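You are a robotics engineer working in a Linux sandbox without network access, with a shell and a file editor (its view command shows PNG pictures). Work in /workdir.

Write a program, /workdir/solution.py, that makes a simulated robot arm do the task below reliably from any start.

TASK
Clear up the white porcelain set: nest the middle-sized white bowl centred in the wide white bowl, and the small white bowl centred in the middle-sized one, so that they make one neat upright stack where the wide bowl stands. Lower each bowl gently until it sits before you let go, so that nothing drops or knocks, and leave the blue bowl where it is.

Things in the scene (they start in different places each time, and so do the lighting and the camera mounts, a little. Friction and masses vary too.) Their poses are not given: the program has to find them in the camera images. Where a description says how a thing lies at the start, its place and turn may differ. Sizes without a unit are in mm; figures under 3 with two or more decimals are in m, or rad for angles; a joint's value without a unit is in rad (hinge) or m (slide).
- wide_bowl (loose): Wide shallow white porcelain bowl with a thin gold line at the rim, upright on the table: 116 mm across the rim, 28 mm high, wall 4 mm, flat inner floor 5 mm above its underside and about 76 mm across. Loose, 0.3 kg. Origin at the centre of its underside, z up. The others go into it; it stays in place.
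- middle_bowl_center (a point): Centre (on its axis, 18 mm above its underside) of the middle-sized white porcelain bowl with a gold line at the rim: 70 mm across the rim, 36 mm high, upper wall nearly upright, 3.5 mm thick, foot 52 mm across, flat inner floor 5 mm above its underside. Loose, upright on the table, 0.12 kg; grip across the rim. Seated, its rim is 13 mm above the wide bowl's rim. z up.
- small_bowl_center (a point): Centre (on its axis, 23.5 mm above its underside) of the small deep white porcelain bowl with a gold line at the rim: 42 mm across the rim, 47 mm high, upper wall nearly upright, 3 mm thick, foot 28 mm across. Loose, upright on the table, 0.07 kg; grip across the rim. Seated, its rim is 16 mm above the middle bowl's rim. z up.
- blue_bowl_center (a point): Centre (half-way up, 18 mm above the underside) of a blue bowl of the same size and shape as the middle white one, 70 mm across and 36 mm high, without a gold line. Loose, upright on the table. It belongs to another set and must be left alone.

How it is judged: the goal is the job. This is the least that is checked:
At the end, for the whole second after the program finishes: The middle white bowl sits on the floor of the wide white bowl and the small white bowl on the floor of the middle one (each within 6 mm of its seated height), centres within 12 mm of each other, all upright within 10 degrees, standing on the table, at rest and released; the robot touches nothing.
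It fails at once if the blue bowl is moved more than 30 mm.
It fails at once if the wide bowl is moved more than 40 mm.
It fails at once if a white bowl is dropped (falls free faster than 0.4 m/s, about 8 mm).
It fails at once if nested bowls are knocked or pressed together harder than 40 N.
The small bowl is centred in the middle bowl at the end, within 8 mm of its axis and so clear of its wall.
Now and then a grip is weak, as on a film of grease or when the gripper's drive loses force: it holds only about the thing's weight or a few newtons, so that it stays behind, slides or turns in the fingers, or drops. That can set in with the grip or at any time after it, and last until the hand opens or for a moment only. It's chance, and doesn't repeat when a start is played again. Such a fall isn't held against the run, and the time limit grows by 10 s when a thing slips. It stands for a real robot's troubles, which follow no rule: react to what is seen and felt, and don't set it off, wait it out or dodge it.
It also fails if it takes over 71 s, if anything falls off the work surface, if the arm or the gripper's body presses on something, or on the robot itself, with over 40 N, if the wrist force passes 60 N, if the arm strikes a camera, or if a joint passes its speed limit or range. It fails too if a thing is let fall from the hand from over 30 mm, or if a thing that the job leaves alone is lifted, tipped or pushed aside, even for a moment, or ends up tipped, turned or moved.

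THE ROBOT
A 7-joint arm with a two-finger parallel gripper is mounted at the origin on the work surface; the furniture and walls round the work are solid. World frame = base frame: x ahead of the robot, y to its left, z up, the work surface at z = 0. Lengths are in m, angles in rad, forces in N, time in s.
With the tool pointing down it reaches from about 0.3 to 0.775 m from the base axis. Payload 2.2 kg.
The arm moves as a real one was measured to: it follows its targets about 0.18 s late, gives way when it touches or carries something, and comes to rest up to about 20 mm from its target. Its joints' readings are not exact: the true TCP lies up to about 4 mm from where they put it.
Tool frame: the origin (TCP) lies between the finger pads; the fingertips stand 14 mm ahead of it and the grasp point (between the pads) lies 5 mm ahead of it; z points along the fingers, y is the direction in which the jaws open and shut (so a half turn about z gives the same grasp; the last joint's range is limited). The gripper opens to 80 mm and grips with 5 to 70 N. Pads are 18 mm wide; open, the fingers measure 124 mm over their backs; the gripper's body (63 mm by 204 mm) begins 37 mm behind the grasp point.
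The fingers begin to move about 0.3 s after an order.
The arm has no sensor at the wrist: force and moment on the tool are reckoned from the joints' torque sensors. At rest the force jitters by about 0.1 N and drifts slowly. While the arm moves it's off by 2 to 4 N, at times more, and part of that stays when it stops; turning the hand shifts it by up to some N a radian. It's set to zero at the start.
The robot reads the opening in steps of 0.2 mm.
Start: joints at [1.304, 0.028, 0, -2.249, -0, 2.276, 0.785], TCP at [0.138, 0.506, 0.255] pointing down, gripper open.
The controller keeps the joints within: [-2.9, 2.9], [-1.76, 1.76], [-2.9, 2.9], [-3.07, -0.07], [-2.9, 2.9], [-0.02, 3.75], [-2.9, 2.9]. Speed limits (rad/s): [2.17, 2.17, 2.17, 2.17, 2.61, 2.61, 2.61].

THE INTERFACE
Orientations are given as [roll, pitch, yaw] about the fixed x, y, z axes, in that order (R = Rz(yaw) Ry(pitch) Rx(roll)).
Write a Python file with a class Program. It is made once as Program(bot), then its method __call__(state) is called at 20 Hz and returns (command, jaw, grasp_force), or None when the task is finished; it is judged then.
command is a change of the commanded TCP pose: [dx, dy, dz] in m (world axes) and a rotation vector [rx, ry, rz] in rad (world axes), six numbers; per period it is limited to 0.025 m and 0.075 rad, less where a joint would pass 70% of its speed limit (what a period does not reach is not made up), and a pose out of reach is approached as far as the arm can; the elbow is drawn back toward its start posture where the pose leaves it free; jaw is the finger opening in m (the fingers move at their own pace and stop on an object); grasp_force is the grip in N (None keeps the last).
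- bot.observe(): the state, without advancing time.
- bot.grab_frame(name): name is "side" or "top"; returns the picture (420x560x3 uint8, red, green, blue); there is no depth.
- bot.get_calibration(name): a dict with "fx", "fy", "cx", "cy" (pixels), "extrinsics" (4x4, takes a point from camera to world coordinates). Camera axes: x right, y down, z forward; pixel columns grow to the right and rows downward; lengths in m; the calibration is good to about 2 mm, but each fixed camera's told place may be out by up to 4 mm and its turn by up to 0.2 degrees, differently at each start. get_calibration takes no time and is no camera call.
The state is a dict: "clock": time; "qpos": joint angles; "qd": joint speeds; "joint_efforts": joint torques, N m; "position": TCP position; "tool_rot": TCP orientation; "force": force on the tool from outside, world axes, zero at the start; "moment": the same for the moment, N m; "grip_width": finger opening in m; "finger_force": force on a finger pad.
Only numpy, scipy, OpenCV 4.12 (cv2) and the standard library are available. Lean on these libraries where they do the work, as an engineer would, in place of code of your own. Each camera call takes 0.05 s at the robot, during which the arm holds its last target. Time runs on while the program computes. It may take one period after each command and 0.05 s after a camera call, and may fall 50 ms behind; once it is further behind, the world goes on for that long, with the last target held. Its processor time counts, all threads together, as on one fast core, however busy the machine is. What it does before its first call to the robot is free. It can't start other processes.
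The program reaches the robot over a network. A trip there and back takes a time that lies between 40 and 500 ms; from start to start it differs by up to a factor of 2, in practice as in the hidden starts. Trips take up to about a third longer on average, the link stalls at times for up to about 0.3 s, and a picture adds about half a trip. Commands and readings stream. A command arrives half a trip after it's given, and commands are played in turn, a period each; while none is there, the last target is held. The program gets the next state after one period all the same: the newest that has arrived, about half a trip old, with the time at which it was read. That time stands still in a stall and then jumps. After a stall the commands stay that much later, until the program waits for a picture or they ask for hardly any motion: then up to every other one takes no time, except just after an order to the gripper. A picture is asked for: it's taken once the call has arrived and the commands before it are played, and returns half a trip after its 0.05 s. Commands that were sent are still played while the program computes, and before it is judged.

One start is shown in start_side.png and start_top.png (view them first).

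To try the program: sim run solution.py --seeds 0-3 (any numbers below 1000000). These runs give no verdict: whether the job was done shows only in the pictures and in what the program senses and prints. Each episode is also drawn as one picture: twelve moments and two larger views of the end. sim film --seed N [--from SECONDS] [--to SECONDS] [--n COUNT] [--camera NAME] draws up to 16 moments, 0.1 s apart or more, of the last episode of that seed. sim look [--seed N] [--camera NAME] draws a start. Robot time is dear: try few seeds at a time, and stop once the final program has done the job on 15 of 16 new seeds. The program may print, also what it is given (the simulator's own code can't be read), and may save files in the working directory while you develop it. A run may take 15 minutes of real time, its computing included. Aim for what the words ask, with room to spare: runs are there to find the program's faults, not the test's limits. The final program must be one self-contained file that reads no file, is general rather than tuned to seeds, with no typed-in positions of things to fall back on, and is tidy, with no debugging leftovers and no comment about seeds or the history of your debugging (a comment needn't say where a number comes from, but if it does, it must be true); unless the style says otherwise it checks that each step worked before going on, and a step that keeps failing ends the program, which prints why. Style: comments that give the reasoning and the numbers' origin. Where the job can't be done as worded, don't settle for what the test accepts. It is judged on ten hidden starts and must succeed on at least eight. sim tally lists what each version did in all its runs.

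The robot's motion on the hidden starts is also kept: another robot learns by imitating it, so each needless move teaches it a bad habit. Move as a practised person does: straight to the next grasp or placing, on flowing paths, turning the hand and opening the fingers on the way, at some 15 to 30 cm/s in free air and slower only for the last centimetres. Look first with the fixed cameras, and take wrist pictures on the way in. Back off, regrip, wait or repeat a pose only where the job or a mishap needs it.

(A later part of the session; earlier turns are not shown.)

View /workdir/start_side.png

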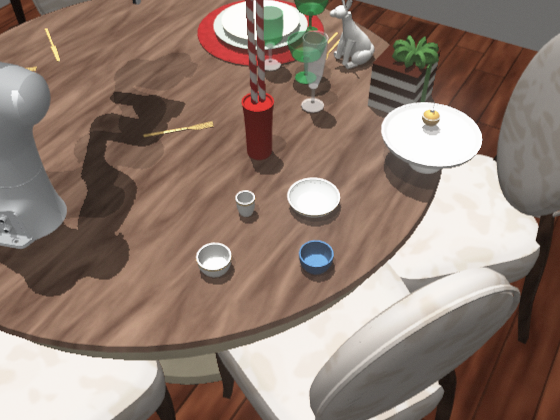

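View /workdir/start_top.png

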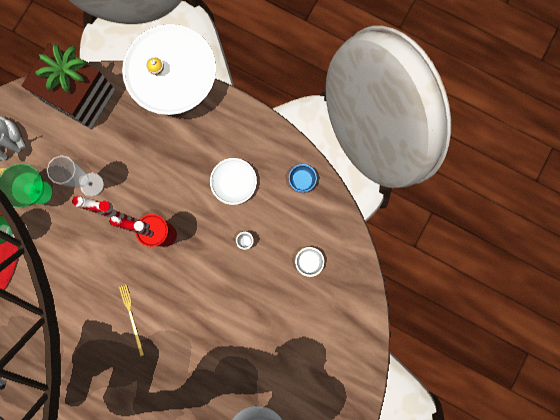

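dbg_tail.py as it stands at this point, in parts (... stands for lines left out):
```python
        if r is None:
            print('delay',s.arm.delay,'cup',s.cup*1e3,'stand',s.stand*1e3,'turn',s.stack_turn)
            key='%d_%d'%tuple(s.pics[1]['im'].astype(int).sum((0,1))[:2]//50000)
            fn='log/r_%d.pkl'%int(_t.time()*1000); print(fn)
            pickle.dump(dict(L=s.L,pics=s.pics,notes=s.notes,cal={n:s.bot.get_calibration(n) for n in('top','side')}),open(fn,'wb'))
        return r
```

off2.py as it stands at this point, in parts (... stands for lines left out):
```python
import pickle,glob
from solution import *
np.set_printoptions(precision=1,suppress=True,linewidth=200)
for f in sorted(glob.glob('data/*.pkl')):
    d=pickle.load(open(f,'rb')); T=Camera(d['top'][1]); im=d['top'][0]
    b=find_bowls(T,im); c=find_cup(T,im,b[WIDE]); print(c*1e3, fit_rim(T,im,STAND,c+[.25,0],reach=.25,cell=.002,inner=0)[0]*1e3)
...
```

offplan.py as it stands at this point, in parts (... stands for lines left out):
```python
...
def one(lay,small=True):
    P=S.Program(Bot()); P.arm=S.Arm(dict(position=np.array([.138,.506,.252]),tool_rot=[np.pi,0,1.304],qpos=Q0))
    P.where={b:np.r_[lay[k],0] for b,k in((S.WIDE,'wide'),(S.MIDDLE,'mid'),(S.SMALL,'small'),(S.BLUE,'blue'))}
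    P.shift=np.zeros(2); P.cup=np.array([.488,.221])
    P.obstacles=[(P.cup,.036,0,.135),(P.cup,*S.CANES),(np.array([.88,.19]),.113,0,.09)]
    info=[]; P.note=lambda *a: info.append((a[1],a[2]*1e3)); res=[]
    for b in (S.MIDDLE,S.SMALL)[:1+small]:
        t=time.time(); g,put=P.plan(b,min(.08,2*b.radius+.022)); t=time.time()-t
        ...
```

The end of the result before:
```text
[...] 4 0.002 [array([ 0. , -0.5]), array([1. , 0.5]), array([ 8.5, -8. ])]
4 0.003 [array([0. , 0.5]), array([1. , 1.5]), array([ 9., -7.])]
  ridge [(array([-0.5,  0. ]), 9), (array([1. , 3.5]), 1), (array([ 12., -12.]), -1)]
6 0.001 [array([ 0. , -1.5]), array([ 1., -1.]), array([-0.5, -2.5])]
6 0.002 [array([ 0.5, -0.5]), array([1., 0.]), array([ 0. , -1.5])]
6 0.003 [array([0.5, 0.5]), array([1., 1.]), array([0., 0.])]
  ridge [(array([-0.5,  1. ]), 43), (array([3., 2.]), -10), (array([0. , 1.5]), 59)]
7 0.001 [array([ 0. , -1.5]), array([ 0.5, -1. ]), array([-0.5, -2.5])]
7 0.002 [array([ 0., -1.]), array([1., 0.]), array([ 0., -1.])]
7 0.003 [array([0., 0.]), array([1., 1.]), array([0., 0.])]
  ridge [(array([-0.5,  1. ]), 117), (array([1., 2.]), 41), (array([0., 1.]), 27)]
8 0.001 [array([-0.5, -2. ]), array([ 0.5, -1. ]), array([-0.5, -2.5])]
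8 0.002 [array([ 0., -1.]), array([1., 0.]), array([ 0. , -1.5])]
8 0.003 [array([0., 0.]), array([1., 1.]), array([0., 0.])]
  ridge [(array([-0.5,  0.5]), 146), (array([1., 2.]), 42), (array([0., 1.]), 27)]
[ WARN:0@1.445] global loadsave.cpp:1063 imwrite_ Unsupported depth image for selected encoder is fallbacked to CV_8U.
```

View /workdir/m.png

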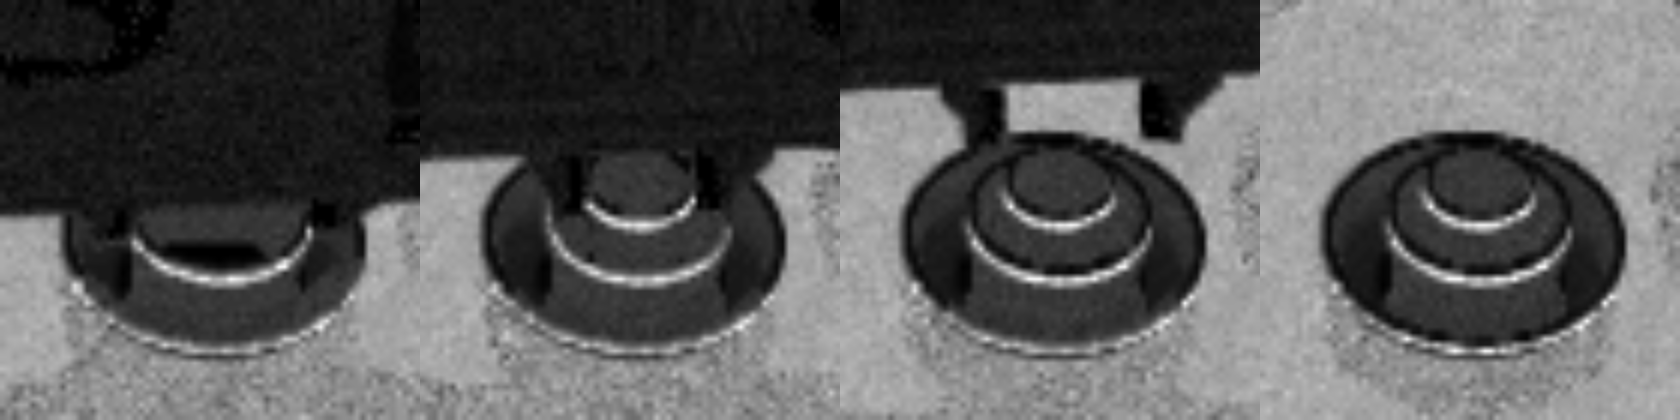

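```bash
cd /workdir; cp solution.py v1_solution.py; cat > solution.py <<'E'
"""Nest the middle white bowl in the wide one, and the small one in the middle one.

The bowls are found by their bright rims in the two fixed cameras. The jaws clear the middle
bowl by only 5 mm a side, less than the errors of cameras and joint readings, so the side
camera also measures the fingers just above that bowl. Each bowl is gripped across its rim,
carried in a low arc and lowered until it is felt to sit. Its gold line then shows where it is.
"""
from collections import namedtuple

import cv2
import numpy as np
from scipy.interpolate import make_interp_spline
from scipy.spatial.transform import Rotation

cv2.setNumThreads(1)

DT = 0.05

# Sizes from the task. `seat` is the height of the underside in the finished stack.
Bowl = namedtuple("Bowl", "name radius height wall seat")
WIDE = Bowl("wide", 0.058, 0.028, 0.004, 0.0)
MIDDLE = Bowl("middle", 0.035, 0.036, 0.0035, 0.005)
SMALL = Bowl("small", 0.021, 0.047, 0.003, 0.010)
BLUE = Bowl("blue", 0.035, 0.036, 0.0035, 0.0)
BELOW = {MIDDLE: WIDE, SMALL: MIDDLE}
CENTRED = 0.004  # a bowl further than this from the axis of the one below is set down again

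TIP = 0.014          # fingertips ahead of the TCP
MAX_OPENING = 0.080
GRIP_DEPTH = 0.010   # seated rims stand 13 and 16 mm above the one below, so the tips stay clear
GRIP_FORCE = 25.0    # some twenty times the heavier bowl's weight
HOVER = 0.028        # the straight way down to a grasp starts with the tips 18 mm above the rim
SPEED = 0.26
ACCELERATION = 0.7
NEAR = 0.010         # a bowl can't slide further than the grip is deep, so it can't touch sooner
TOUCH_SPEED = 0.02
TOUCH_FORCE = 3.5    # in a slow descent the force reading wanders by about 1 N
MAX_MISHAPS = 4
LAST_START = 58.0    # moving a bowl takes up to about 10 of the 71 s

# Furnishings beside the bowls, with sizes measured in the camera pictures.
CUP_RADIUS, CUP_HEIGHT = 0.036, 0.135
CANES = (0.042, 0.1, 0.39)  # a cone round the canes in the cup: top radius, flare, height
STAND_RADIUS, STAND_HEIGHT = 0.113, 0.085
DETOUR = np.array([-0.11, -0.30])  # from the cup to the Bezier point that leads the arm round it

# The Franka arm's modified Denavit-Hartenberg figures (a, d, alpha), the last for the tool,
# and balls (x, y, z, radius) that cover forearm, wrist and gripper body in their links' frames.
LINKS = [(0, 0.333, 0), (0, 0, -np.pi / 2), (0, 0.316, np.pi / 2), (0.0825, 0, np.pi / 2),
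         (-0.0825, 0.384, -np.pi / 2), (0, 0, np.pi / 2), (0.088, 0, np.pi / 2), (0, 0.2056, 0)]
BALL_LINKS = [4, 4, 4, 4, 4, 6, 6, 7, 7, 7, 7]
BALLS = np.array([(0, 0.082, 0, 0.05), (0, 0.08, -0.05, 0.042), (0, 0.072, -0.1, 0.036),
                  (0, 0.06, -0.15, 0.04), (0, 0.02, -0.2, 0.055), (0, 0, 0, 0.05), (0, 0, 0.075, 0.046)]
                 + [(0, y, -0.066, 0.034) for y in (-0.075, -0.025, 0.025, 0.075)])
START_JOINTS = np.array([1.304, 0.028, 0, -2.249, 0, 2.276, 0.785])
# Joint motion allowed in a period; past 70% of a speed limit the controller would drop some.
JOINT_STEP = 0.55 * np.array([2.17] * 4 + [2.61] * 3) * DT
LOOKOUT = np.array([0.42, -0.15, 0.32])  # here the arm hides no bowl from the side camera


class Mishap(Exception):
    """A step went wrong in a way that another attempt can mend."""


class Failure(Exception):
    """The job can't go on."""


# ---------------------------------------------------------------- vision

class Camera:
    def __init__(self, calibration):
        c = calibration
        pose = np.asarray(c["extrinsics"], float)
        self.place = pose[:3, 3]
        self.matrix = np.array([[c["fx"], 0, c["cx"]], [0, c["fy"], c["cy"]], [0, 0, 1]]) @ pose[:3, :3].T

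    def project(self, point):
        pixel = self.matrix @ (point - self.place)
        return pixel[:2] / pixel[2]

    def on_level(self, pixels, z):
        """The x, y at which the rays through pixels reach height z."""
        pixels = np.asarray(pixels, float).reshape(-1, 2)
        rays = np.c_[pixels, np.ones(len(pixels))] @ np.linalg.inv(self.matrix).T
        return (self.place + rays * (z - self.place[2]) / rays[:, 2:])[:, :2]

    def rectify(self, image, origin, column_step, row_step, size):
        """Resample an image on the plane origin + column * column_step + row * row_step."""
        homography = self.matrix @ np.c_[column_step, row_step, origin - self.place]
        return cv2.warpPerspective(image.astype(np.float32), homography, size,
                                   flags=cv2.INTER_CUBIC | cv2.WARP_INVERSE_MAP)


def fit_ring(camera, image, radius, z, guess, reach, inner=0.4, near_side=False):
    """Best place within reach of guess for a level ring that is brighter than its two sides.

    `inner` is the weight of the inside (0 fits the edge of a bright disc). Also returns the
    brightness round the ring and 4 mm inside and outside it.
    """
    cell = max(0.0005, reach / 150)
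    radii = (radius + np.array([0, -0.004, 0.004])) / cell
    half, span = int(radii[2] + 3), int(reach / cell)
    origin = np.r_[guess - (half + span) * cell, z]
    view = camera.rectify(image, origin, [cell, 0, 0], [0, cell, 0], (2 * (half + span) + 1,) * 2)

    def used(angle):
        x, y = camera.place[:2] - guess
        return np.cos(angle - np.arctan2(y, x)) > (0.4 if near_side else -2)

    y, x = np.mgrid[-half:half + 1, -half:half + 1]
    rings = [np.exp(-((np.hypot(x, y) - r) / max(1, 0.001 / cell)) ** 2) * used(np.arctan2(y, x)) for r in radii]
    kernel = sum(weight * ring / ring.sum() for weight, ring in zip((1, -inner, inner - 1), rings))
    best = np.array(cv2.minMaxLoc(cv2.matchTemplate(view, kernel.astype(np.float32), cv2.TM_CCORR))[3])
    polar = cv2.warpPolar(view, (half, 72), (best + half).tolist(), half, cv2.INTER_LINEAR)
    return guess + (best - span) * cell, polar[used(np.radians(np.arange(72) * 5))][:, radii.round().astype(int)].T


def fit_rim(camera, picture, bowl, guess, reach):
    """Place and contrast of the rim of a bowl on the table. Wood is darkest in blue."""
    place, (rim, _, outside) = fit_ring(camera, picture[..., 2], bowl.radius - bowl.wall / 2,
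                                        bowl.height, guess, reach)
    return place, np.percentile(rim - outside, 33)


def find_gold_line(camera, picture, bowl, base, guess, reach):
    """Place of an upright white bowl whose underside is at height base, or None.

    The gold line runs 3 mm below the rim. Its near side shows in the side camera against
    white porcelain, in sun or shade, also when the bowl is nested and the hand is over it.
    """
    green, blue = picture[..., 1].astype(np.float32), picture[..., 2].astype(np.float32)
    gold = np.clip((green - blue) / (green + 10), 0, 0.25)
    for reach in (reach, 0.003):
        guess, (line, inside, outside) = fit_ring(camera, gold, bowl.radius, base + bowl.height - 0.003,
                                                  guess, reach, inner=0.5, near_side=True)
    contrast = np.percentile(line - np.maximum(inside, outside), 35)
    note("gold", bowl.name, guess, round(float(contrast), 3))
    return guess if contrast > 0.03 else None


def find_bowls(camera, picture):
    """The four bowls in the top picture: round patches, told apart by size and colour."""
    hue, saturation, value = cv2.split(cv2.cvtColor(picture, cv2.COLOR_RGB2HSV))
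    white = (saturation < 60) & (value > 100)
    blue = (hue > 95) & (hue < 120) & (saturation > 70)
    found = {}
    for bowl in (WIDE, MIDDLE, SMALL, BLUE):
        mask = (blue if bowl is BLUE else white).astype(np.uint8)
        fits = []
        for outline in cv2.findContours(mask, cv2.RETR_EXTERNAL, cv2.CHAIN_APPROX_NONE)[0]:
            if len(outline) < 20:
                continue
            points = camera.on_level(outline, bowl.height).astype(np.float32)
            centre, radius = cv2.minEnclosingCircle(points)
            fill = cv2.contourArea(cv2.convexHull(points)) / (np.pi * radius ** 2)
            if abs(radius - bowl.radius) < 0.005 and fill > 0.75:
                fits.append(fit_rim(camera, picture, bowl, np.array(centre), 0.006))
        found[bowl], contrast = max(fits, key=lambda fit: fit[1], default=(None, 0))
        if contrast < 30:
            raise Failure(f"the {bowl.name} bowl can't be seen")
    return found


def find_cup(camera, picture, near):
    """The red cup's top is the nearest red patch that is much thicker than a cane."""
    hue, saturation, value = cv2.split(cv2.cvtColor(picture, cv2.COLOR_RGB2HSV))
    red = (((hue < 6) | (hue > 172)) & (saturation > 190) & (value > 130)).astype(np.uint8)
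    thick = camera.on_level(np.argwhere(cv2.distanceTransform(red, cv2.DIST_L2, 3) > 6)[:, ::-1], CUP_HEIGHT)
    if not len(thick):
        raise Failure("the red cup can't be seen, so there is no telling how to keep clear of it")
    guess = thick[np.argmin(np.linalg.norm(thick - near, axis=1))]
    redness = picture[..., 0] - picture[..., 1].astype(np.float32)
    return fit_ring(camera, redness, CUP_RADIUS - 0.002, CUP_HEIGHT, guess, 0.035, inner=0)[0]


def finger_shift(camera, picture, state):
    """How far from the joint readings' place the side camera sees the fingertips, as x, y.

    Each fingertip shows a black pad 8 mm thick beside a light strip. That pair, and its end
    at the tip, stands out against any background. None if it isn't seen.
    """
    cell, reach, above, below = 0.0005, 30, 12, 8
    tool = Rotation.from_euler("xyz", state["tool_rot"]).as_matrix()
    sight = state["position"] - camera.place
    tip = state["position"] + TIP * tool[:, 2] - 0.009 * tool[:, 0] * np.sign(tool[:, 0] @ sight)
    down = np.cross(sight, tool[:, 1])
    down *= -np.sign(down[2]) / np.linalg.norm(down)
    brightness = np.log(picture[..., 2] + 10.0)  # ratios are the same in light and shade
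    kernel = np.outer(np.r_[np.ones(above), -np.ones(below)], np.r_[-np.ones(8), np.ones(8)]) / (above * 8)
    scores = []
    for side in (1, -1):
        outward = side * tool[:, 1] * cell
        edge = tip + side * tool[:, 1] * (state["grip_width"] / 2 + 0.008)
        origin = edge - outward * (reach + 7.5) - down * cell * (reach + above - 0.5)
        view = camera.rectify(brightness, origin, outward, down * cell, (2 * reach + 16, 2 * reach + above + below))
        scores.append(cv2.matchTemplate(view, kernel.astype(np.float32), cv2.TM_CCORR)[:, ::side])
    # The two tips may be seen a few millimetres apart in height.
    lenient = [cv2.dilate(score, np.ones((7, 1))) for score in scores]
    _, contrast, _, (column, row) = cv2.minMaxLoc((np.minimum(*lenient) + sum(lenient)) / 3)
    note("fingers", round(contrast, 2))
    if contrast < 0.25:
        return None
    rows = slice(max(row - 4, 0), row + 5)
    row = rows.start + np.mean([np.argmax(score[rows, column]) for score in scores])
    seen = tip + cell * ((column - reach) * tool[:, 1] + (row - reach) * down)
    return camera.on_level(camera.project(seen), tip[2])[0] - tip[:2]


# ---------------------------------------------------------------- poses and paths
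# A pose is [x, y, z, turn, lean]. At turn 0 the jaws shut along x, in full view of the side
# camera. Lean tips the hand about the jaws' line, which leaves the grip as it is and takes
# the wrist to the right, away from the canes.

def orientation(pose):
    turn, lean = pose[..., 3], pose[..., 4]
    return Rotation.from_euler("xyz", np.stack([np.full_like(turn, np.pi), -lean, np.pi / 2 + turn], -1))


def raised(pose, height):
    return pose + [0, 0, height, 0, 0]


def axes(turn):
    """Level unit vectors along the jaws' line and across it."""
    cos, sin = np.cos(turn), np.sin(turn)
    return np.stack([cos, sin], -1), np.stack([-sin, cos], -1)


def finger_gap(place, turns, opening, centre, radius):
    """Gap, seen from above, between the open fingers (22 mm thick and as wide) and a bowl."""
    along, across = axes(turns)
    return np.hypot(np.maximum(abs(along @ (centre - place)) - opening / 2 - 0.022, 0),
                    np.maximum(abs(across @ (centre - place)) - 0.011, 0)) - radius


def link_frames(joints):
    """The frames of the seven links and of the tool, for a batch of joint vectors."""
    frames, frame = [], np.eye(4)
    for (a, d, alpha), angle in zip(LINKS, np.c_[joints, np.full(len(joints), -np.pi / 4)].T):
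        cos, sin = np.cos(alpha), np.sin(alpha)
        link = np.array([[1, 0, 0, a], [0, cos, -sin, -d * sin], [0, sin, cos, d * cos], [0, 0, 0, 1]])
        joint = np.tile(np.eye(4), (len(joints), 1, 1))
        joint[:, 0, 0] = joint[:, 1, 1] = np.cos(angle)
        joint[:, 1, 0], joint[:, 0, 1] = np.sin(angle), -np.sin(angle)
        frame = frame @ link @ joint
        frames.append(frame)
    return np.array(frames)


def joint_move(joints, frames, poses, periods=1):
    """The joint motion with which the controller goes to poses, for a batch of arms.

    It takes the least motion, and draws the elbow back by 2.5% a period (fitted to readings).
    """
    tool, spins, pivots = frames[7], frames[:7, :, :3, 2], frames[:7, :, :3, 3]
    jacobian = np.concatenate([np.cross(spins, tool[:, :3, 3] - pivots), spins], -1).transpose(1, 2, 0)
    twist = np.cross(tool[:, :3, :3], orientation(poses).as_matrix(), axis=1).sum(2) / 2
    pull = 0.025 * periods * (START_JOINTS - joints) * [0, 1, 1, 1, 1, 1, 0]
    wanted = np.c_[poses[:, :3] - tool[:, :3, 3], twist][..., None] - jacobian @ pull[..., None]
    return pull + (jacobian.mT @ np.linalg.solve(jacobian @ jacobian.mT, wanted))[..., 0]


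def preview(joints, poses, periods, obstacles):
    """For a batch of moves (poses[time, move]): least gap to the obstacles, and peak joint speed.

    Where the forearm ends up depends on the way there, so each move is played through.
    """
    joints = np.tile(joints, (poses.shape[1], 1))
    least, peak = np.inf, 0
    for pose in poses:
        frames = link_frames(joints)
        balls = np.einsum("bnij,bj->bni", frames[BALL_LINKS, :, :3], np.c_[BALLS[:, :3], np.ones(len(BALLS))])
        for centre, radius, flare, height in obstacles:
            level = np.minimum(balls[..., 2], height)
            aside = np.linalg.norm(balls[..., :2] - centre, axis=-1) - radius - flare * (level - height)
            gap = np.hypot(np.maximum(aside, 0), balls[..., 2] - level) - BALLS[:, 3:]
            least = np.minimum(least, gap.min(0))
        move = joint_move(joints, frames, pose, periods)
        peak = np.maximum(peak, (abs(move) / JOINT_STEP / periods).max(1))
        joints = joints + move
    return least, peak


def arc(start, end, rise=0.0, drop=0.0, peak=0.0, via=None):
    """Poses straight up by rise, over in a Bezier curve drawn toward height peak, straight down by drop."""
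    u = np.linspace(0, 1, 120)[:, None]
    s = u * u * (3 - 2 * u)
    curve = start + (end - start) * s
    if via is not None:
        curve[:, :2] = (1 - s) ** 2 * start[:2] + 2 * s * (1 - s) * via + s * s * end[:2]
    z0, z1 = start[2] + rise, end[2] + drop
    curve[:, 2:3] = ((1 - u) ** 3 * z0 + 3 * u * (1 - u) ** 2 * max(peak, z0)
                     + 3 * u * u * (1 - u) * max(peak, z1) + u ** 3 * z1)
    return np.vstack([np.linspace(start, curve[0], 30)[:-1], curve, np.linspace(curve[-1], end, 30)[1:]])


def timed(path, end_speed=0.0, top_speed=SPEED):
    """One pose a period along a path, within the limits of speed and acceleration."""
    weights = np.array([1, 1, 1, 0.15, 0.2])  # the length that a radian of turn or lean counts as
    path = path[np.r_[True, np.linalg.norm(np.diff(path * weights, axis=0), axis=1) > 1e-6]]
    if len(path) < 3:
        return path[-1:]
    steps = np.diff(path * weights, axis=0)
    length = np.linalg.norm(steps, axis=1)
    bend = np.linalg.norm(np.diff(steps / length[:, None], axis=0), axis=1) / (length[1:] + length[:-1]) * 2
    speed = np.r_[0, np.clip(np.sqrt(ACCELERATION / (bend + 1e-9)), 0.05, top_speed), end_speed]
    for i in range(len(length)):
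        speed[i + 1] = min(speed[i + 1], np.sqrt(speed[i] ** 2 + 2 * ACCELERATION * length[i]))
    for i in reversed(range(len(length))):  # braking at half the rate lets the lagging arm catch up
        speed[i] = min(speed[i], np.sqrt(speed[i + 1] ** 2 + ACCELERATION * length[i]))
    time = np.r_[0, np.cumsum(2 * length / (speed[1:] + speed[:-1]))]
    ticks = np.linspace(0, time[-1], int(np.ceil(time[-1] / DT)) + 1)[1:]
    return make_interp_spline(time, path, k=1)(ticks)


# ---------------------------------------------------------------- arm

class Arm:
    """Turns wanted poses into commands, making up for the arm's sag and friction.

    The arm stops several millimetres from its target. Comparing the readings with the
    command of one delay ago gives that offset, which is added to the next commands.
    """
    LEAD = 2  # periods of the arm's own lag that are bridged by extrapolating its speed

    def __init__(self, state):
        self.state = state
        self.pose = np.r_[state["position"], state["tool_rot"][2] - np.pi / 2, 0]
        self.joints = np.array([state["qpos"]])  # of the wanted pose, not of the lagging readings
        self.jaw = MAX_OPENING
        self.offset = np.zeros(3)
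        self.velocity = np.zeros(3)
        self.fresh = False
        self.sent = [self.pose[:3].copy()] * 40
        self.delays = []

    @property
    def delay(self):
        """Periods from a command to its reading: the network's trip and the arm's 0.18 s."""
        return int(round(np.median(self.delays))) if len(self.delays) > 5 else 8

    @property
    def error(self):
        return self.state["position"] - self.pose[:3]

    def read(self, state):
        elapsed = state["clock"] - self.state["clock"]
        self.fresh = elapsed > 0.01
        if self.fresh:
            self.velocity = (state["position"] - self.state["position"]) / elapsed
            if np.linalg.norm(self.velocity) > 0.2:
                self.delays.append(1 + np.argmin(np.linalg.norm(self.sent[:-26:-1] - state["position"], axis=1)))
        self.state = state

    def held(self, state):
        """Take in a state read after the arm held its target for a camera call."""
        self.sent += [self.sent[-1]] * int(round((state["clock"] - self.state["clock"]) / DT))
        self.state = state

    def pace(self, pose):
        """The share of the way to a pose that the joints can go in one period."""
        move = joint_move(self.joints, link_frames(self.joints), pose[None])
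        return 1 / np.clip((abs(move) / JOINT_STEP).max(), 1, 5)

    def step(self, pose, correct):
        """The order for one period; `correct` says along which axes the offset is being learnt."""
        if self.fresh:
            then = np.array(self.sent[-self.delay - 2:])[:self.LEAD + 5]
            seen = then[self.LEAD + 1:self.LEAD + 4].mean(0) - self.state["position"] - self.velocity * self.LEAD * DT
            # At speed, a small error in the delay would pass for an offset.
            speed = np.abs(np.diff(then, axis=0)).max(0) / DT
            speed[:2] = np.hypot(*speed[:2])
            gain = 0.25 * np.array(correct) / (1 + (speed / 0.04) ** 2)
            self.offset = np.clip(self.offset + gain * (seen - self.offset), -0.025, 0.025)
        target = pose[:3] + self.offset
        command = np.r_[target - self.sent[-1], (orientation(pose) * orientation(self.pose).inv()).as_rotvec()]
        self.sent.append(target)
        self.pose = np.array(pose)
        self.joints = self.joints + joint_move(self.joints, link_frames(self.joints), self.pose[None])
        return command, self.jaw, GRIP_FORCE


# ---------------------------------------------------------------- the job

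class Program:
    """The steps are generators that yield one order a period."""

    def __init__(self, bot):
        self.bot = bot
        self.top, self.side = (Camera(bot.get_calibration(name)) for name in ("top", "side"))
        self.arm = None
        self.where = {}          # each bowl's underside, as the side camera sees it
        self.shift = None        # the side camera's x, y less the arm's
        self.guard = None        # checked every period; raises a Mishap
        self.clear_height = 0.0  # the hand goes straight up to here before it moves sideways
        self.steps = self.job()

    def __call__(self, state):
        self.arm = self.arm or Arm(state)
        self.arm.read(state)
        try:
            return next(self.steps, None)
        except Failure as reason:
            print("Stopped:", reason)
            return None

    def job(self):
        self.survey()
        for _ in range(MAX_MISHAPS + 1):
            try:
                for bowl in (MIDDLE, SMALL):
                    if not self.nested(bowl):
                        if self.arm.state["clock"] > LAST_START:
                            raise Failure(f"no time is left for the {bowl.name} bowl")
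                        turn = yield from self.pick(bowl)
                        yield from self.place(bowl, turn)
            except Mishap as mishap:
                print("Mishap:", mishap)
            yield from self.inspect()
            if self.nested(MIDDLE) and self.nested(SMALL):
                print("The three white bowls are stacked.")
                return
        raise Failure("the stack isn't finished after repeated attempts")

    # ------------------------------------------------------------ looking

    def picture(self, name):
        picture = self.bot.grab_frame(name)
        self.arm.held(self.bot.observe())
        return picture

    def survey(self):
        """Find the bowls, and the furnishings that the arm has to keep clear of."""
        top, side = self.picture("top"), self.picture("side")
        found = find_bowls(self.top, top)
        apart = np.median([fit_rim(self.side, side, bowl, place, 0.018)[0] - place
                           for bowl, place in found.items()], axis=0)
        self.where = {bowl: np.r_[place + apart, 0.0] for bowl, place in found.items()}
        self.shift = apart / 2  # until the fingers are seen, both cameras are trusted alike
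        self.cup = find_cup(self.top, top, found[WIDE])
        stand = fit_ring(self.top, top[..., 2], STAND_RADIUS - 0.002, STAND_HEIGHT, found[WIDE], 0.5, inner=0)[0]
        note("survey", apart, self.cup, stand)
        self.obstacles = [(self.cup, CUP_RADIUS, 0, CUP_HEIGHT), (self.cup, *CANES),
                          (stand, STAND_RADIUS, 0, STAND_HEIGHT + 0.005)]

    def target(self, bowl):
        return self.where[bowl][:2] - self.shift

    def apart(self, bowl, other):
        return np.linalg.norm((self.where[bowl] - self.where[other])[:2])

    def nested(self, bowl):
        return self.apart(bowl, BELOW[bowl]) < CENTRED

    def locate(self, picture, bowl, anywhere):
        """Look for a white bowl in the one below it, where it last was, and if need be anywhere."""
        last = self.where[bowl]
        searches = [(last[2], last[:2], 0.015)]
        if bowl in BELOW:
            below = BELOW[bowl]
            inside = self.where[below][2] + bowl.seat - below.seat
            searches.insert(0, (inside, self.where[below][:2], below.radius - bowl.radius))
        if anywhere:
            searches.append((0.0, (last + self.where[WIDE])[:2] / 2, 0.3))
        for base, guess, reach in searches:
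            place = find_gold_line(self.side, picture, bowl, base, guess, reach)
            if place is not None:
                self.where[bowl] = np.r_[place, base]
                return True
        return False

    def inspect(self):
        """Lift the open hand clear and see where the white bowls are, from further off if it hides one."""
        arm = self.arm
        self.guard = None
        if arm.jaw < arm.state["grip_width"] + 0.001 or arm.state["finger_force"] > 2:
            arm.jaw = min(arm.state["grip_width"] + 0.02, MAX_OPENING)
            yield from self.wait(lambda: arm.state["grip_width"] > arm.jaw - 0.003, 1.5, correct=0)
        height = SMALL.seat + SMALL.height + TIP + 0.03
        for goal in (np.r_[arm.pose[:2], max(arm.pose[2], height)], LOOKOUT):
            yield from self.follow(timed(arc(arm.pose, np.r_[goal, arm.pose[3:]])))
            yield from self.settle()
            picture = self.picture("side")
            missing = [bowl.name for bowl in (WIDE, MIDDLE, SMALL) if not self.locate(picture, bowl, True)]
            if not missing:
                return
        raise Failure(f"the {missing[0]} bowl isn't to be seen standing upright")

    # ------------------------------------------------------------ planning

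    def route(self, start, end, rise, drop, hang, reach, bowls):
        """The lowest arc on which what hangs below the TCP passes 8 mm over every rim within reach."""
        # From the start pose, beyond the canes, the way in is on the base's side of them.
        via = self.cup + DETOUR if start[1] > self.cup[1] else None
        for peak in end[2] + drop + np.arange(0.015, 0.07, 0.005):
            path = arc(start, end, rise, drop, peak, via)
            over = path[29:-29]
            if not any(((np.linalg.norm(over[:, :2] - self.target(b), axis=1) < b.radius + reach)
                        & (over[:, 2] - hang < self.where[b][2] + b.height + 0.008)).any() for b in bowls):
                break
        return path

    def hover(self, grasp):
        """Just above a grasp, leaning no more than leaves the fingertips in the side camera's view.

        The gripper's body hides them when they point within about 20 degrees of the line of sight.
        """
        sight = grasp[..., :3] - self.side.place
        elevation = np.arctan2(-sight[..., 2], (sight[..., :2] * axes(grasp[..., 3])[1]).sum(-1))
        hover = raised(grasp, HOVER)
        hover[..., 4] = np.clip(np.radians(68) - elevation, 0, grasp[..., 4])
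        return hover

    def approach(self, bowl, grasp):
        """The way to a grasp; for the middle bowl, only as far as the picture of the fingers."""
        start = self.arm.pose
        end, drop = (self.hover(grasp), 0.003) if bowl is MIDDLE else (grasp, HOVER)
        return self.route(start, end, max(0.0, self.clear_height - start[2]), drop, TIP, 0.06, self.where)

    def carry(self, bowl, start, seat):
        """The way from a grasp to just above the seat, the last part straight down from above the rim."""
        below, hang, near = BELOW[bowl], seat[2] - bowl.seat, raised(seat, NEAR)
        if self.apart(bowl, below) < below.radius - bowl.radius:  # already inside, only off centre
            return arc(start, near, NEAR / 2, 0, near[2] + 0.004)
        drop = below.seat + below.height + 0.009 + hang - near[2]
        others = [b for b in self.where if b is not bowl]
        return self.route(start, near, 0.01, drop, hang, bowl.radius + 0.008, others)

    def plan(self, bowl, opening):
        """Choose the grasp pose and the turn at the stack: as plain as keeps everything clear.

        The lean has to be the same at both ends, to set the bowl down upright.
        """
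        place, base = self.target(bowl), self.where[bowl][2]
        turns = np.radians(np.arange(-45, 46, 15))
        pick, put, lean = (a.ravel() for a in np.meshgrid(turns, turns, np.radians(np.arange(0, 26, 5))))
        # Leaning, a corner of the 18 mm wide fingertip is lowest.
        hang = bowl.height - GRIP_DEPTH + TIP * np.cos(lean) + 0.009 * np.sin(lean)
        grasps = np.c_[np.tile(place, (len(pick), 1)), base + hang, pick, lean]
        seats = np.c_[np.tile(self.target(WIDE), (len(pick), 1)), bowl.seat + hang, put, lean]

        def variants(path, first, last):
            """A path, every third period, with each candidate's turn and lean."""
            poses = timed(path)[::-3][::-1]
            way = np.cumsum(np.linalg.norm(np.diff(np.r_[path[:1], poses][:, :2], axis=0), axis=1) + 1e-4)
            angles = first[..., 3:] + (way / way[-1])[:, None, None] * (last[:, 3:] - first[..., 3:])
            return np.concatenate([np.repeat(poses[:, None, :3], len(pick), 1), angles], -1)

        plain = np.argmin(abs(pick) + abs(put) + lean)
        arrivals = self.hover(grasps) if bowl is MIDDLE else grasps
        poses = np.concatenate([variants(self.approach(bowl, grasps[plain]), self.arm.pose, arrivals),
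                                np.linspace(arrivals, grasps, 6),
                                variants(self.carry(bowl, grasps[plain], seats[plain]), grasps, seats)])
        room, haste = preview(self.arm.joints[0], poses, 3, self.obstacles)
        fingers = np.min([finger_gap(place, pick, opening, self.target(b), b.radius)
                          for b in self.where if self.apart(b, bowl) > max(b.radius, bowl.radius)], axis=0)
        # In metres of room given up: 15 degrees of turning or 5 of lean are worth about 1 mm.
        effort = (0.003 * (abs(pick - self.arm.pose[3]) + abs(put - pick)) + 0.002 * abs(put)
                  + 0.012 * lean + 0.003 * np.maximum(haste - 1.3, 0))
        if bowl is MIDDLE:
            effort += 0.02 * pick ** 2  # square to the side camera, the fingers are measured best
        best = np.argmax(np.minimum(room, 0.02) + np.minimum(fingers, 0.01) - effort)
        note("plan", np.degrees([pick[best], put[best], lean[best]]).round().tolist(), np.array([room[best], fingers[best]]))
        return grasps[best], put[best]

    # ------------------------------------------------------------ moving

    def follow(self, poses, correct=(1, 1, 1)):
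        """Play poses a period each, or more slowly where a joint would be too fast."""
        path = make_interp_spline(np.arange(len(poses) + 1), np.vstack([self.arm.pose, poses]), k=1)
        at = 0
        while at < len(poses):
            at = min(at + self.arm.pace(path(min(at + 1, len(poses)))), len(poses))
            yield self.arm.step(path(at), correct)
            if self.guard:
                self.guard()

    def wait(self, done, limit, correct=(1, 1, 1)):
        """Hold the pose until done(), or for limit seconds; says whether it was done."""
        deadline = self.arm.state["clock"] + limit
        while not done():
            if self.arm.state["clock"] > deadline:
                return False
            yield from self.follow([self.arm.pose], correct)
        return True

    def settle(self):
        """Wait until the arm is slow enough to be at rest when a picture is taken, a trip later."""
        arm = self.arm
        yield from self.wait(lambda: np.linalg.norm(arm.error) < 0.015 and np.linalg.norm(arm.velocity) < 0.04, 1.5)

    def pick(self, bowl):
        """Grip a bowl across its rim. Returns the turn at which to set it down."""
        arm = self.arm
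        opening = min(MAX_OPENING, 2 * bowl.radius + 0.022)
        grasp, stack_turn = self.plan(bowl, opening)
        poses = timed(self.approach(bowl, grasp))
        # The fingers open wider only once they are out of the stack.
        out = np.argmax(poses[:, 2] >= self.clear_height - 0.005) + 1
        yield from self.follow(poses[:out])
        arm.jaw, poses = opening, poses[out:]
        if bowl is MIDDLE:
            yield from self.follow(poses)
            yield from self.settle()
            yield from self.wait(lambda: arm.state["grip_width"] > opening - 0.002, 1.0)
            shift = finger_shift(self.side, self.picture("side"), arm.state)
            note("shift", shift, self.shift)
            if shift is not None:
                # Along y, the line of sight, the picture mixes in the hand's error in height.
                self.shift = self.shift + [1, 0.65] * (shift - self.shift)
            grasp[:2] = self.target(bowl)
            poses = timed(arc(arm.pose, grasp, drop=GRIP_DEPTH + 0.006), top_speed=0.06)

        # The tips pass the rim only when the hand is well within the jaws' spare width.
        entry = np.count_nonzero(np.maximum.accumulate(poses[::-1, 2]) > grasp[2] + GRIP_DEPTH + 0.005)
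        yield from self.follow(poses[:entry])
        along, spare = axes(grasp[3])[0], opening / 2 - bowl.radius
        note("entry")
        yield from self.wait(lambda: abs((arm.error + 0.15 * arm.velocity)[:2] @ along) < spare / 2
                             and arm.state["grip_width"] > opening - 0.002, 2.0)
        note("down")
        free = arm.state["force"][2]

        def tips_free():
            if arm.state["finger_force"] > 2.5 or arm.state["force"][2] > free + 8:
                raise Mishap(f"a fingertip came down on the {bowl.name} bowl")

        self.guard = tips_free
        yield from self.follow(timed(np.linspace(arm.pose, grasp, 30), top_speed=0.06))
        # The fingers start 0.3 s after the order, by when the hand has gone the last few millimetres.
        if not (yield from self.wait(lambda: arm.error[2] < 0.005, 2.0)):
            raise Mishap(f"the hand didn't get down to the {bowl.name} bowl")
        self.guard = None
        note("close")
        arm.jaw = 2 * bowl.radius - 0.015
        yield from self.wait(lambda: arm.state["finger_force"] > GRIP_FORCE / 2, 1.6)
        note("closed")
        if arm.state["finger_force"] < GRIP_FORCE / 2 or abs(arm.state["grip_width"] - 2 * bowl.radius) > 0.005:
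            raise Mishap(f"no firm grip on the {bowl.name} bowl")
        return stack_turn

    def place(self, bowl, turn):
        """Carry the gripped bowl to the stack, lower it until it sits, and let go."""
        arm, below = self.arm, BELOW[bowl]
        here, width = arm.state["position"], arm.state["grip_width"]
        # The jaws centre the bowl along their line only; across it, it is held as it stood.
        aside = (self.target(bowl) - here[:2]) @ axes(arm.pose[3])[1]
        seat = np.r_[self.target(below) - aside * axes(turn)[1],
                     bowl.seat + here[2] - self.where[bowl][2], turn, arm.pose[4]]

        def still_held():
            if arm.state["grip_width"] < width - 0.005:
                raise Mishap(f"the {bowl.name} bowl slipped out of the fingers")

        self.guard = still_held
        yield from self.follow(timed(self.carry(bowl, arm.pose, seat), TOUCH_SPEED))
        note("near", seat)
        yield from self.touch_down(bowl, seat[2])
        self.guard = None

        # Take the pressure off, or the hand would sink as the fingers open.
        arm.jaw = 2 * bowl.radius + 0.009
        yield from self.follow(np.linspace(arm.pose, raised(arm.pose, arm.error[2] - 0.002), 4)[1:], correct=0)
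        self.clear_height = arm.pose[2] + GRIP_DEPTH + 0.012
        if not (yield from self.wait(lambda: arm.state["grip_width"] > width + 0.001, 2.0, correct=0)):
            raise Failure("the fingers don't open")
        note("released")
        if bowl is MIDDLE and not (self.locate(self.picture("side"), bowl, False) and self.nested(bowl)):
            raise Mishap("the middle bowl isn't seen centred in the wide one")
        if bowl is SMALL:
            self.where[bowl] = np.r_[self.where[below][:2], bowl.seat]

    def touch_down(self, bowl, height):
        """Go down slowly until the bowl is felt to sit, which is expected with the TCP at height."""
        arm, hanging, stopped = self.arm, [], 0
        while arm.pose[2] > height - 0.025:
            above, force = arm.state["position"][2] - height, arm.state["force"][2]
            if above > NEAR or len(hanging) < 3:
                hanging.append(force)
            extra = force - np.median(hanging[-8:])
            # Joint friction takes up the first millimetres of pressing, so stopping short of
            # the target at the expected height, with the bowl's weight gone, counts too.
            stopped = stopped + arm.fresh if abs(arm.velocity[2]) < 0.003 else 0
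            if extra > TOUCH_FORCE or (stopped >= 2 and abs(above) < 0.001 and extra > 0.7):
                note("touch", round(above * 1e3, 1), round(extra, 1))
                if above > NEAR + 0.002:
                    raise Mishap(f"the {bowl.name} bowl met something above its seat")
                return
            if above < -0.006:
                break
            yield from self.follow([raised(arm.pose, -TOUCH_SPEED * DT * arm.fresh)], correct=(1, 1, 0))
        raise Mishap(f"no seat was felt under the {bowl.name} bowl")


def note(*a):
    pass
E
cat > dbg_tail.py <<'E'

import pickle, time as _t
np.set_printoptions(precision=1,suppress=True,linewidth=200)
_P=Program
def note(*a):
    s=Program.me
    print(round(s.arm.state['clock'],2),len(s.L),*[x*1e3 if isinstance(x,np.ndarray) else x for x in a],*(() if a[0] in('gold','plan','fingers','survey') else ('| err',s.arm.error*1e3,'off',s.arm.offset*1e3,'F',s.arm.state['force'],'w',round(s.arm.state['grip_width']*1e3,1))))
class Program(_P):
    def __init__(s,bot):
        s.L=[]; s.pics=[]; Program.me=s; super().__init__(bot)
    def picture(s,n):
        im=super().picture(n); s.pics.append(dict(n=n,im=im,st=dict(s.arm.state),k=len(s.L),where={b.name:v.copy() for b,v in s.where.items()})); return im
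    def __call__(s,st):
        r=super().__call__(st)
        s.L.append((dict(st),s.arm.pose.copy(),s.arm.offset.copy(),s.arm.jaw))
        if r is None:
            fn='log/r_%d.pkl'%int(_t.time()*1000); print(fn,'delay',s.arm.delay,'final',(s.where[MIDDLE]-s.where[WIDE])*1e3,(s.where[SMALL]-s.where[MIDDLE])*1e3)
            pickle.dump(dict(L=s.L,pics=s.pics,cal={n:s.bot.get_calibration(n) for n in('top','side')}),open(fn,'wb'))
        return r
E
cat > off2.py <<'E'
import pickle,glob
import solution
from solution import *
np.set_printoptions(precision=1,suppress=True,linewidth=200)
C=[]; solution.note=lambda *a: C.append(a[-1])
for f in sorted(glob.glob('data/*.pkl')):
    d=pickle.load(open(f,'rb')); T=Camera(d['top'][1]); im=d['top'][0]; S=Camera(d['side'][1]); sd=d['side'][0]
    b=find_bowls(T,im); c=find_cup(T,im,b[WIDE]); print(c*1e3, fit_ring(T,im[...,2],.111,.085,b[WIDE],.5,inner=0)[0]*1e3,end=' ')
    for k in (WIDE,MIDDLE,SMALL):
        p=fit_rim(S,sd,k,b[k],.018)[0]; g=find_gold_line(S,sd,k,0,np.array([.55,-.05]),.3); print(None if g is None else (g-p)*1e3,C[-1],end=' ')
    # wrong-size searches
    find_gold_line(S,sd,SMALL,0,b[MIDDLE],.03); find_gold_line(S,sd,MIDDLE,0,b[WIDE],.03); find_gold_line(S,sd,MIDDLE,0,b[SMALL],.02);find_gold_line(S,sd,MIDDLE,0,b[BLUE],.02); print('false',C[-4:])
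E
python3 off2.py
sed -i 's/P.note=lambda/S.note=lambda/; s/P.shift=np.zeros(2); /P.shift=np.zeros(2); /; s/P.arm.state\[.qpos.\]=Q\[-1\]/P.arm.state["qpos"]=Q[-1]; P.arm.joints=Q[-1:]/' offplan.py;  OMP_NUM_THREADS=1 python3 offplan.py | cut -c1-190
```

```text
[486.9 218.1] [881.7 187.4] [0.1 0.7] 0.048 [-0.3 -0.2] 0.116 [ 0.1 -0.2] 0.109 false [0.088, -0.0, 0.007, -0.03]
[490.8 222.9] [885.1 193.4] [-0.1  0.1] 0.039 [ 0.1 -0.9] 0.127 [ 0.3 -1. ] 0.125 false [0.068, -0.021, -0.005, -0.012]
[484.8 225.2] [879.3 196.1] [0.  0.7] 0.032 [-0.  -0.3] 0.104 [-0.  -0.9] 0.113 false [0.017, -0.02, -0.001, 0.0]
[490.5 221.7] [885.9 190.9] [0.1 0.8] 0.048 [ 0.4 -0.6] 0.131 [ 0.5 -0.7] 0.138 false [0.075, -0.002, -0.003, -0.018]
[484.2 221.4] [875.2 190.6] None 0.011 [-0.2 -0.9] 0.135 [ 0.  -0.7] 0.124 false [0.019, -0.002, -0.006, -0.014]
[487.4 220.6] [880.3 191.3] None 0.002 [-0.2 -0.6] 0.135 [ 0.3 -0.6] 0.112 false [0.034, -0.027, -0.005, -0.02]
[487.6 220.5] [881.4 190. ] None 0.027 [-0.1 -0.4] 0.148 [-0.4 -0.6] 0.123 false [0.039, -0.004, -0.009, -0.009]
[488.  221.6] [883.4 192.2] [-0.3  0.5] 0.079 [ 0.  -0.3] 0.126 [ 0.1 -0.9] 0.129 false [0.099, 0.0, -0.004, -0.03]
100 [0.0, 0.0, 20.0] [27. 58.] [ 30.  98. 136.] 1.08 -2.96 0.97 75 41 0.29 | [0.0, 0.0, 20.0] [28. 43.] [ 28.  98. 136.] 0.23 -2.16 0.27 32 31 0.11
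101 [0.0, 0.0, 0.0] [60. 49.] [ 59. 127.  86.] 0.71 -2.89 0.66 72 34 0.23 | [0.0, 0.0, 0.0] [ 74. 131.] [ 68. 129.  86.] 0.5 -2.3 0.07 44 42 0.11
102 [0.0, 0.0, 0.0] [44. 38.] [ 43. 104. 168.] 0.64 -2.86 0.61 73 32 0.15 | [0.0, 0.0, 0.0] [60. 30.] [ 55. 104. 212.] 0.34 -2.45 0.1 44 41 0.12
103 [0.0, 0.0, 0.0] [94. 93.] [ 96. 144. 231.] 0.96 -2.96 0.78 73 36 0.14 | [15.0, 15.0, 25.0] [ 30. 125.] [36. 84. 73.] 0.3 -2.13 0.29 42 39 0.11
104 [0.0, 0.0, 0.0] [20. 19.] [21. 92. 68.] 0.7 -2.87 0.62 69 30 0.13 | [0.0, 0.0, 0.0] [29. 35.] [30. 92. 68.] 0.38 -2.22 0.08 42 40 0.12
105 [0.0, 0.0, 0.0] [32. 32.] [ 25. 107.  64.] 0.78 -2.82 0.56 78 32 0.14 | [0.0, 0.0, 0.0] [70. 72.] [ 67. 113. 178.] 0.29 -2.27 0.08 42 40 0.12
106 [0.0, 0.0, 0.0] [28. 71.] [ 31. 117.  41.] 0.85 -2.94 0.71 64 45 0.14 | [0.0, 0.0, 0.0] [37. 35.] [ 42. 117.  41.] 0.54 -2.17 0.06 41 39 0.11
107 [0.0, 0.0, 0.0] [75. 24.] [ 76. 128. 148.] 0.7 -2.89 0.66 74 30 0.15 | [0.0, 0.0, 0.0] [107. 163.] [100. 146. 148.] 0.45 -2.4 0.09 44 42 0.11
108 [0.0, 0.0, 0.0] [92. 49.] [ 94. 142. 302.] 0.94 -2.96 0.76 72 32 0.14 | [0.0, 0.0, 0.0] [70. 28.] [ 68. 118. 177.] 0.56 -2.64 0.11 34 33 0.09
109 [0.0, 0.0, 0.0] [36. 56.] [ 38. 102. 103.] 0.82 -2.9 0.64 64 34 0.14 | [0.0, 0.0, 0.0] [ 50. 176.] [ 51. 102. 103.] 0.44 -2.52 0.15 55 52 0.14
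110 [15.0, 30.0, 10.0] [21. 11.] [ 22. 113.  29.] 0.94 -2.92 0.85 75 42 0.17 | [30.0, 30.0, 25.0] [19. 21.] [22. 85. 29.] 0.61 -2.09 0.23 34 32 0.09
111 [0.0, 0.0, 10.0] [21. 77.] [ 42. 123.  17.] 0.84 -2.89 0.75 73 35 0.17 | [0.0, 0.0, 0.0] [ 14. 132.] [ 25. 121.  18.] 0.63 -2.59 0.1 56 53 0.17
112 [-15.0, 0.0, 20.0] [21. 19.] [ 24.  92. 130.] 0.89 -2.89 0.8 76 32 0.16 | [0.0, 0.0, 20.0] [23. 52.] [ 22.  92. 136.] 0.26 -2.17 0.28 33 32 0.1
113 [-15.0, -15.0, 20.0] [59. 70.] [  5.  67. 153.] 2.67 -2.99 1.24 63 35 0.14 | [-15.0, -15.0, 20.0] [ 7. 38.] [  5.  67. 153.] 0.24 -2.24 0.29 32 31 0.11
114 [0.0, 0.0, 0.0] [19. 15.] [ 22.  85. 124.] 0.63 -2.84 0.59 76 29 0.16 | [0.0, 0.0, 0.0] [26. 89.] [ 24.  85. 135.] 0.31 -2.43 0.11 47 44 0.14
115 [0.0, 0.0, 5.0] [24. 99.] [ 30. 124.  24.] 0.86 -2.9 0.7 68 37 0.16 | [0.0, 0.0, 0.0] [20. 17.] [ 30. 122.  24.] 0.5 -2.24 0.09 53 50 0.15
116 [0.0, 0.0, 0.0] [60. 53.] [ 60. 116. 162.] 0.69 -2.84 0.61 78 39 0.17 | [0.0, 0.0, 0.0] [ 70. 185.] [ 70. 140.  74.] 0.72 -2.62 0.06 47 44 0.12
117 [0.0, 0.0, 20.0] [23. 79.] [ 25.  97. 144.] 1.13 -2.97 1.01 75 43 0.17 | [0.0, 0.0, 20.0] [25. 94.] [ 24.  97. 144.] 0.25 -2.25 0.28 37 35 0.12
118 [-15.0, 45.0, 0.0] [20. 69.] [ 20.  85. 155.] 0.77 -2.94 0.69 68 40 0.15 | [15.0, 15.0, 25.0] [ 5. 36.] [ 7. 86. 14.] 0.62 -2.23 0.25 38 33 0.09
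119 [0.0, 0.0, 10.0] [22. 64.] [21. 97. 35.] 1.01 -2.9 0.74 66 34 0.12 | [0.0, 0.0, 0.0] [32. 62.] [ 32. 123.  34.] 0.57 -2.32 0.09 46 43 0.11
120 [-15.0, -15.0, 0.0] [81. 14.] [ 80. 130. 156.] 0.64 -2.89 0.63 70 30 0.12 | [-15.0, -15.0, 0.0] [101.  42.] [ 93. 142. 156.] 0.45 -2.34 0.09 42 40 0.11
121 [0.0, 15.0, 5.0] [21. 41.] [ 23. 104.  42.] 0.87 -2.91 0.72 69 36 0.27 | [15.0, 15.0, 5.0] [ 32. 155.] [ 30. 105.  42.] 0.3 -2.03 0.08 43 41 0.22
122 [0.0, 0.0, 0.0] [74. 40.] [ 76. 129. 267.] 0.67 -2.89 0.67 78 39 0.28 | [0.0, 0.0, 25.0] [25. 68.] [ 22.  82. 108.] 0.49 -2.59 0.34 39 35 0.09
123 [0.0, 0.0, 0.0] [62. 90.] [ 64. 111. 228.] 0.74 -2.9 0.67 72 33 0.13 | [0.0, 0.0, 0.0] [59. 47.] [ 51. 112. 148.] 0.7 -2.5 0.08 43 40 0.11
124 [0.0, 0.0, 25.0] [27. 74.] [ 26.  91. 132.] 0.88 -2.88 0.82 79 38 0.15 | [0.0, 0.0, 25.0] [28. 91.] [ 24.  91. 165.] 0.26 -2.27 0.36 36 34 0.1
125 [0.0, 0.0, 5.0] [19. 13.] [20. 89. 72.] 0.85 -2.88 0.66 66 30 0.12 | [15.0, 15.0, 0.0] [39. 12.] [ 41. 112.  62.] 0.42 -2.2 0.04 39 37 0.1
126 [0.0, 0.0, 25.0] [ 7. 53.] [12. 86. 85.] 1.39 -2.91 0.98 67 33 0.12 | [0.0, 0.0, 0.0] [ 68. 100.] [ 68. 147.  66.] 0.65 -2.63 0.15 54 51 0.13
127 [0.0, 0.0, 0.0] [22. 92.] [ 24.  86. 120.] 0.87 -2.93 0.71 69 37 0.13 | [0.0, 0.0, 0.0] [27. 35.] [ 27.  87. 120.] 0.61 -2.55 0.07 35 33 0.09
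128 [0.0, 0.0, 10.0] [22. 36.] [ 26. 101. 120.] 1.01 -2.92 0.79 68 30 0.12 | [0.0, 0.0, 5.0] [ 22. 309.] [ 23. 102. 120.] 0.32 -2.45 0.13 55 52 0.13
129 [0.0, 0.0, 0.0] [60.  4.] [ 59. 116. 160.] 0.71 -2.84 0.6 78 29 0.12 | [0.0, 0.0, 5.0] [23. 68.] [26. 96. 96.] 0.3 -2.2 0.06 35 33 0.09
130 [0.0, 0.0, 5.0] [25. 33.] [ 25. 105.  56.] 0.86 -2.91 0.73 70 36 0.14 | [0.0, 0.0, 0.0] [25. 36.] [ 28. 106.  56.] 0.35 -2.17 0.09 48 45 0.12
131 [0.0, 0.0, 5.0] [25. 97.] [ 29.  94. 121.] 0.7 -2.87 0.68 78 33 0.14 | [0.0, 0.0, 0.0] [ 21. 134.] [ 22.  95. 121.] 0.31 -2.41 0.09 45 43 0.15
132 [0.0, 0.0, 0.0] [ 26. 124.] [ 25.  74. 113.] 0.65 -2.83 0.59 76 39 0.13 | [0.0, 0.0, 0.0] [65. 68.] [ 57.  74. 227.] 0.33 -2.53 0.1 41 39 0.1
133 [15.0, 15.0, 25.0] [22. 53.] [ 21. 109. 119.] 1.19 -2.9 0.93 68 33 0.12 | [15.0, 15.0, 0.0] [129.  86.] [123. 171. 281.] 0.33 -2.6 0.18 43 39 0.11
134 [0.0, 0.0, 25.0] [33. 44.] [ 35.  89. 130.] 1.09 -2.93 0.95 72 34 0.13 | [0.0, 0.0, 25.0] [ 31. 179.] [ 33.  89. 130.] 0.26 -2.38 0.32 45 43 0.11
135 [0.0, 45.0, 0.0] [20. 53.] [ 22.  58. 179.] 0.84 -2.91 0.68 68 36 0.17 | [45.0, 45.0, 0.0] [13. 93.] [ 7. 58. 55.] 0.67 -2.34 0.02 37 35 0.17
136 [0.0, 0.0, 10.0] [19. 84.] [ 15. 108.  63.] 0.76 -2.85 0.66 73 38 0.24 | [0.0, 0.0, 0.0] [163.  80.] [157. 198. 285.] 0.33 -2.57 0.11 38 36 0.1
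137 [0.0, 15.0, 15.0] [23. 24.] [ 29. 111.  60.] 0.96 -2.93 0.88 75 38 0.18 | [15.0, 15.0, 15.0] [26. 42.] [ 31. 111.  60.] 0.23 -1.93 0.17 33 31 0.1
138 [-15.0, 15.0, 10.0] [20. 10.] [ 23. 109.  32.] 0.9 -2.93 0.81 73 42 0.14 | [15.0, 15.0, 25.0] [ 10. 112.] [10. 74. 32.] 0.64 -2.49 0.33 42 39 0.11
139 [0.0, 0.0, 0.0] [47. 67.] [ 38.  50. 239.] 0.83 -2.9 0.66 65 31 0.12 | [0.0, 0.0, 0.0] [ 44. 141.] [ 35.  50. 238.] 0.34 -2.58 0.14 44 42 0.12
140 [0.0, 0.0, 25.0] [21. 99.] [ 14.  94. 105.] 1.22 -2.9 0.93 69 33 0.14 | [0.0, 0.0, 0.0] [120.  22.] [115. 164. 135.] 0.78 -2.09 0.12 36 32 0.15
141 [0.0, 0.0, 0.0] [81. 37.] [ 82. 128. 167.] 0.81 -2.91 0.69 70 32 0.24 | [0.0, 0.0, 0.0] [ 91. 210.] [ 88. 128. 167.] 0.4 -2.54 0.14 48 46 0.18
142 [15.0, 15.0, 25.0] [26. 39.] [30. 93. 95.] 1.3 -2.94 1.03 68 35 0.23 | [15.0, 15.0, 25.0] [ 30. 206.] [35. 93. 95.] 0.26 -2.25 0.3 55 53 0.17
143 [0.0, 0.0, 0.0] [68. 12.] [ 68. 121. 196.] 0.66 -2.87 0.62 72 30 0.13 | [0.0, 0.0, 0.0] [125.  60.] [118. 154. 267.] 0.54 -2.59 0.1 36 34 0.09
144 [0.0, 0.0, 0.0] [63. 64.] [ 61. 127.  87.] 0.75 -2.92 0.71 76 40 0.14 | [0.0, 0.0, 0.0] [75. 33.] [ 68. 128.  87.] 0.4 -2.0 0.05 35 33 0.17
145 [0.0, 0.0, 0.0] [ 27. 120.] [ 25.  86. 119.] 0.77 -2.89 0.61 62 38 0.12 | [15.0, 15.0, 0.0] [100.  13.] [ 93. 151. 108.] 0.45 -2.16 0.06 40 38 0.1
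146 [0.0, 0.0, 0.0] [86. 62.] [ 87. 119. 263.] 0.87 -2.93 0.7 67 30 0.12 | [0.0, 0.0, 0.0] [ 33. 105.] [ 30. 111.  94.] 0.67 -2.62 0.11 41 38 0.1
147 [0.0, 45.0, 0.0] [21. 23.] [ 21.  54. 168.] 0.65 -2.86 0.62 73 36 0.13 | [45.0, 45.0, 0.0] [24. 52.] [ 20.  54. 177.] 0.3 -2.36 0.05 39 37 0.1
```

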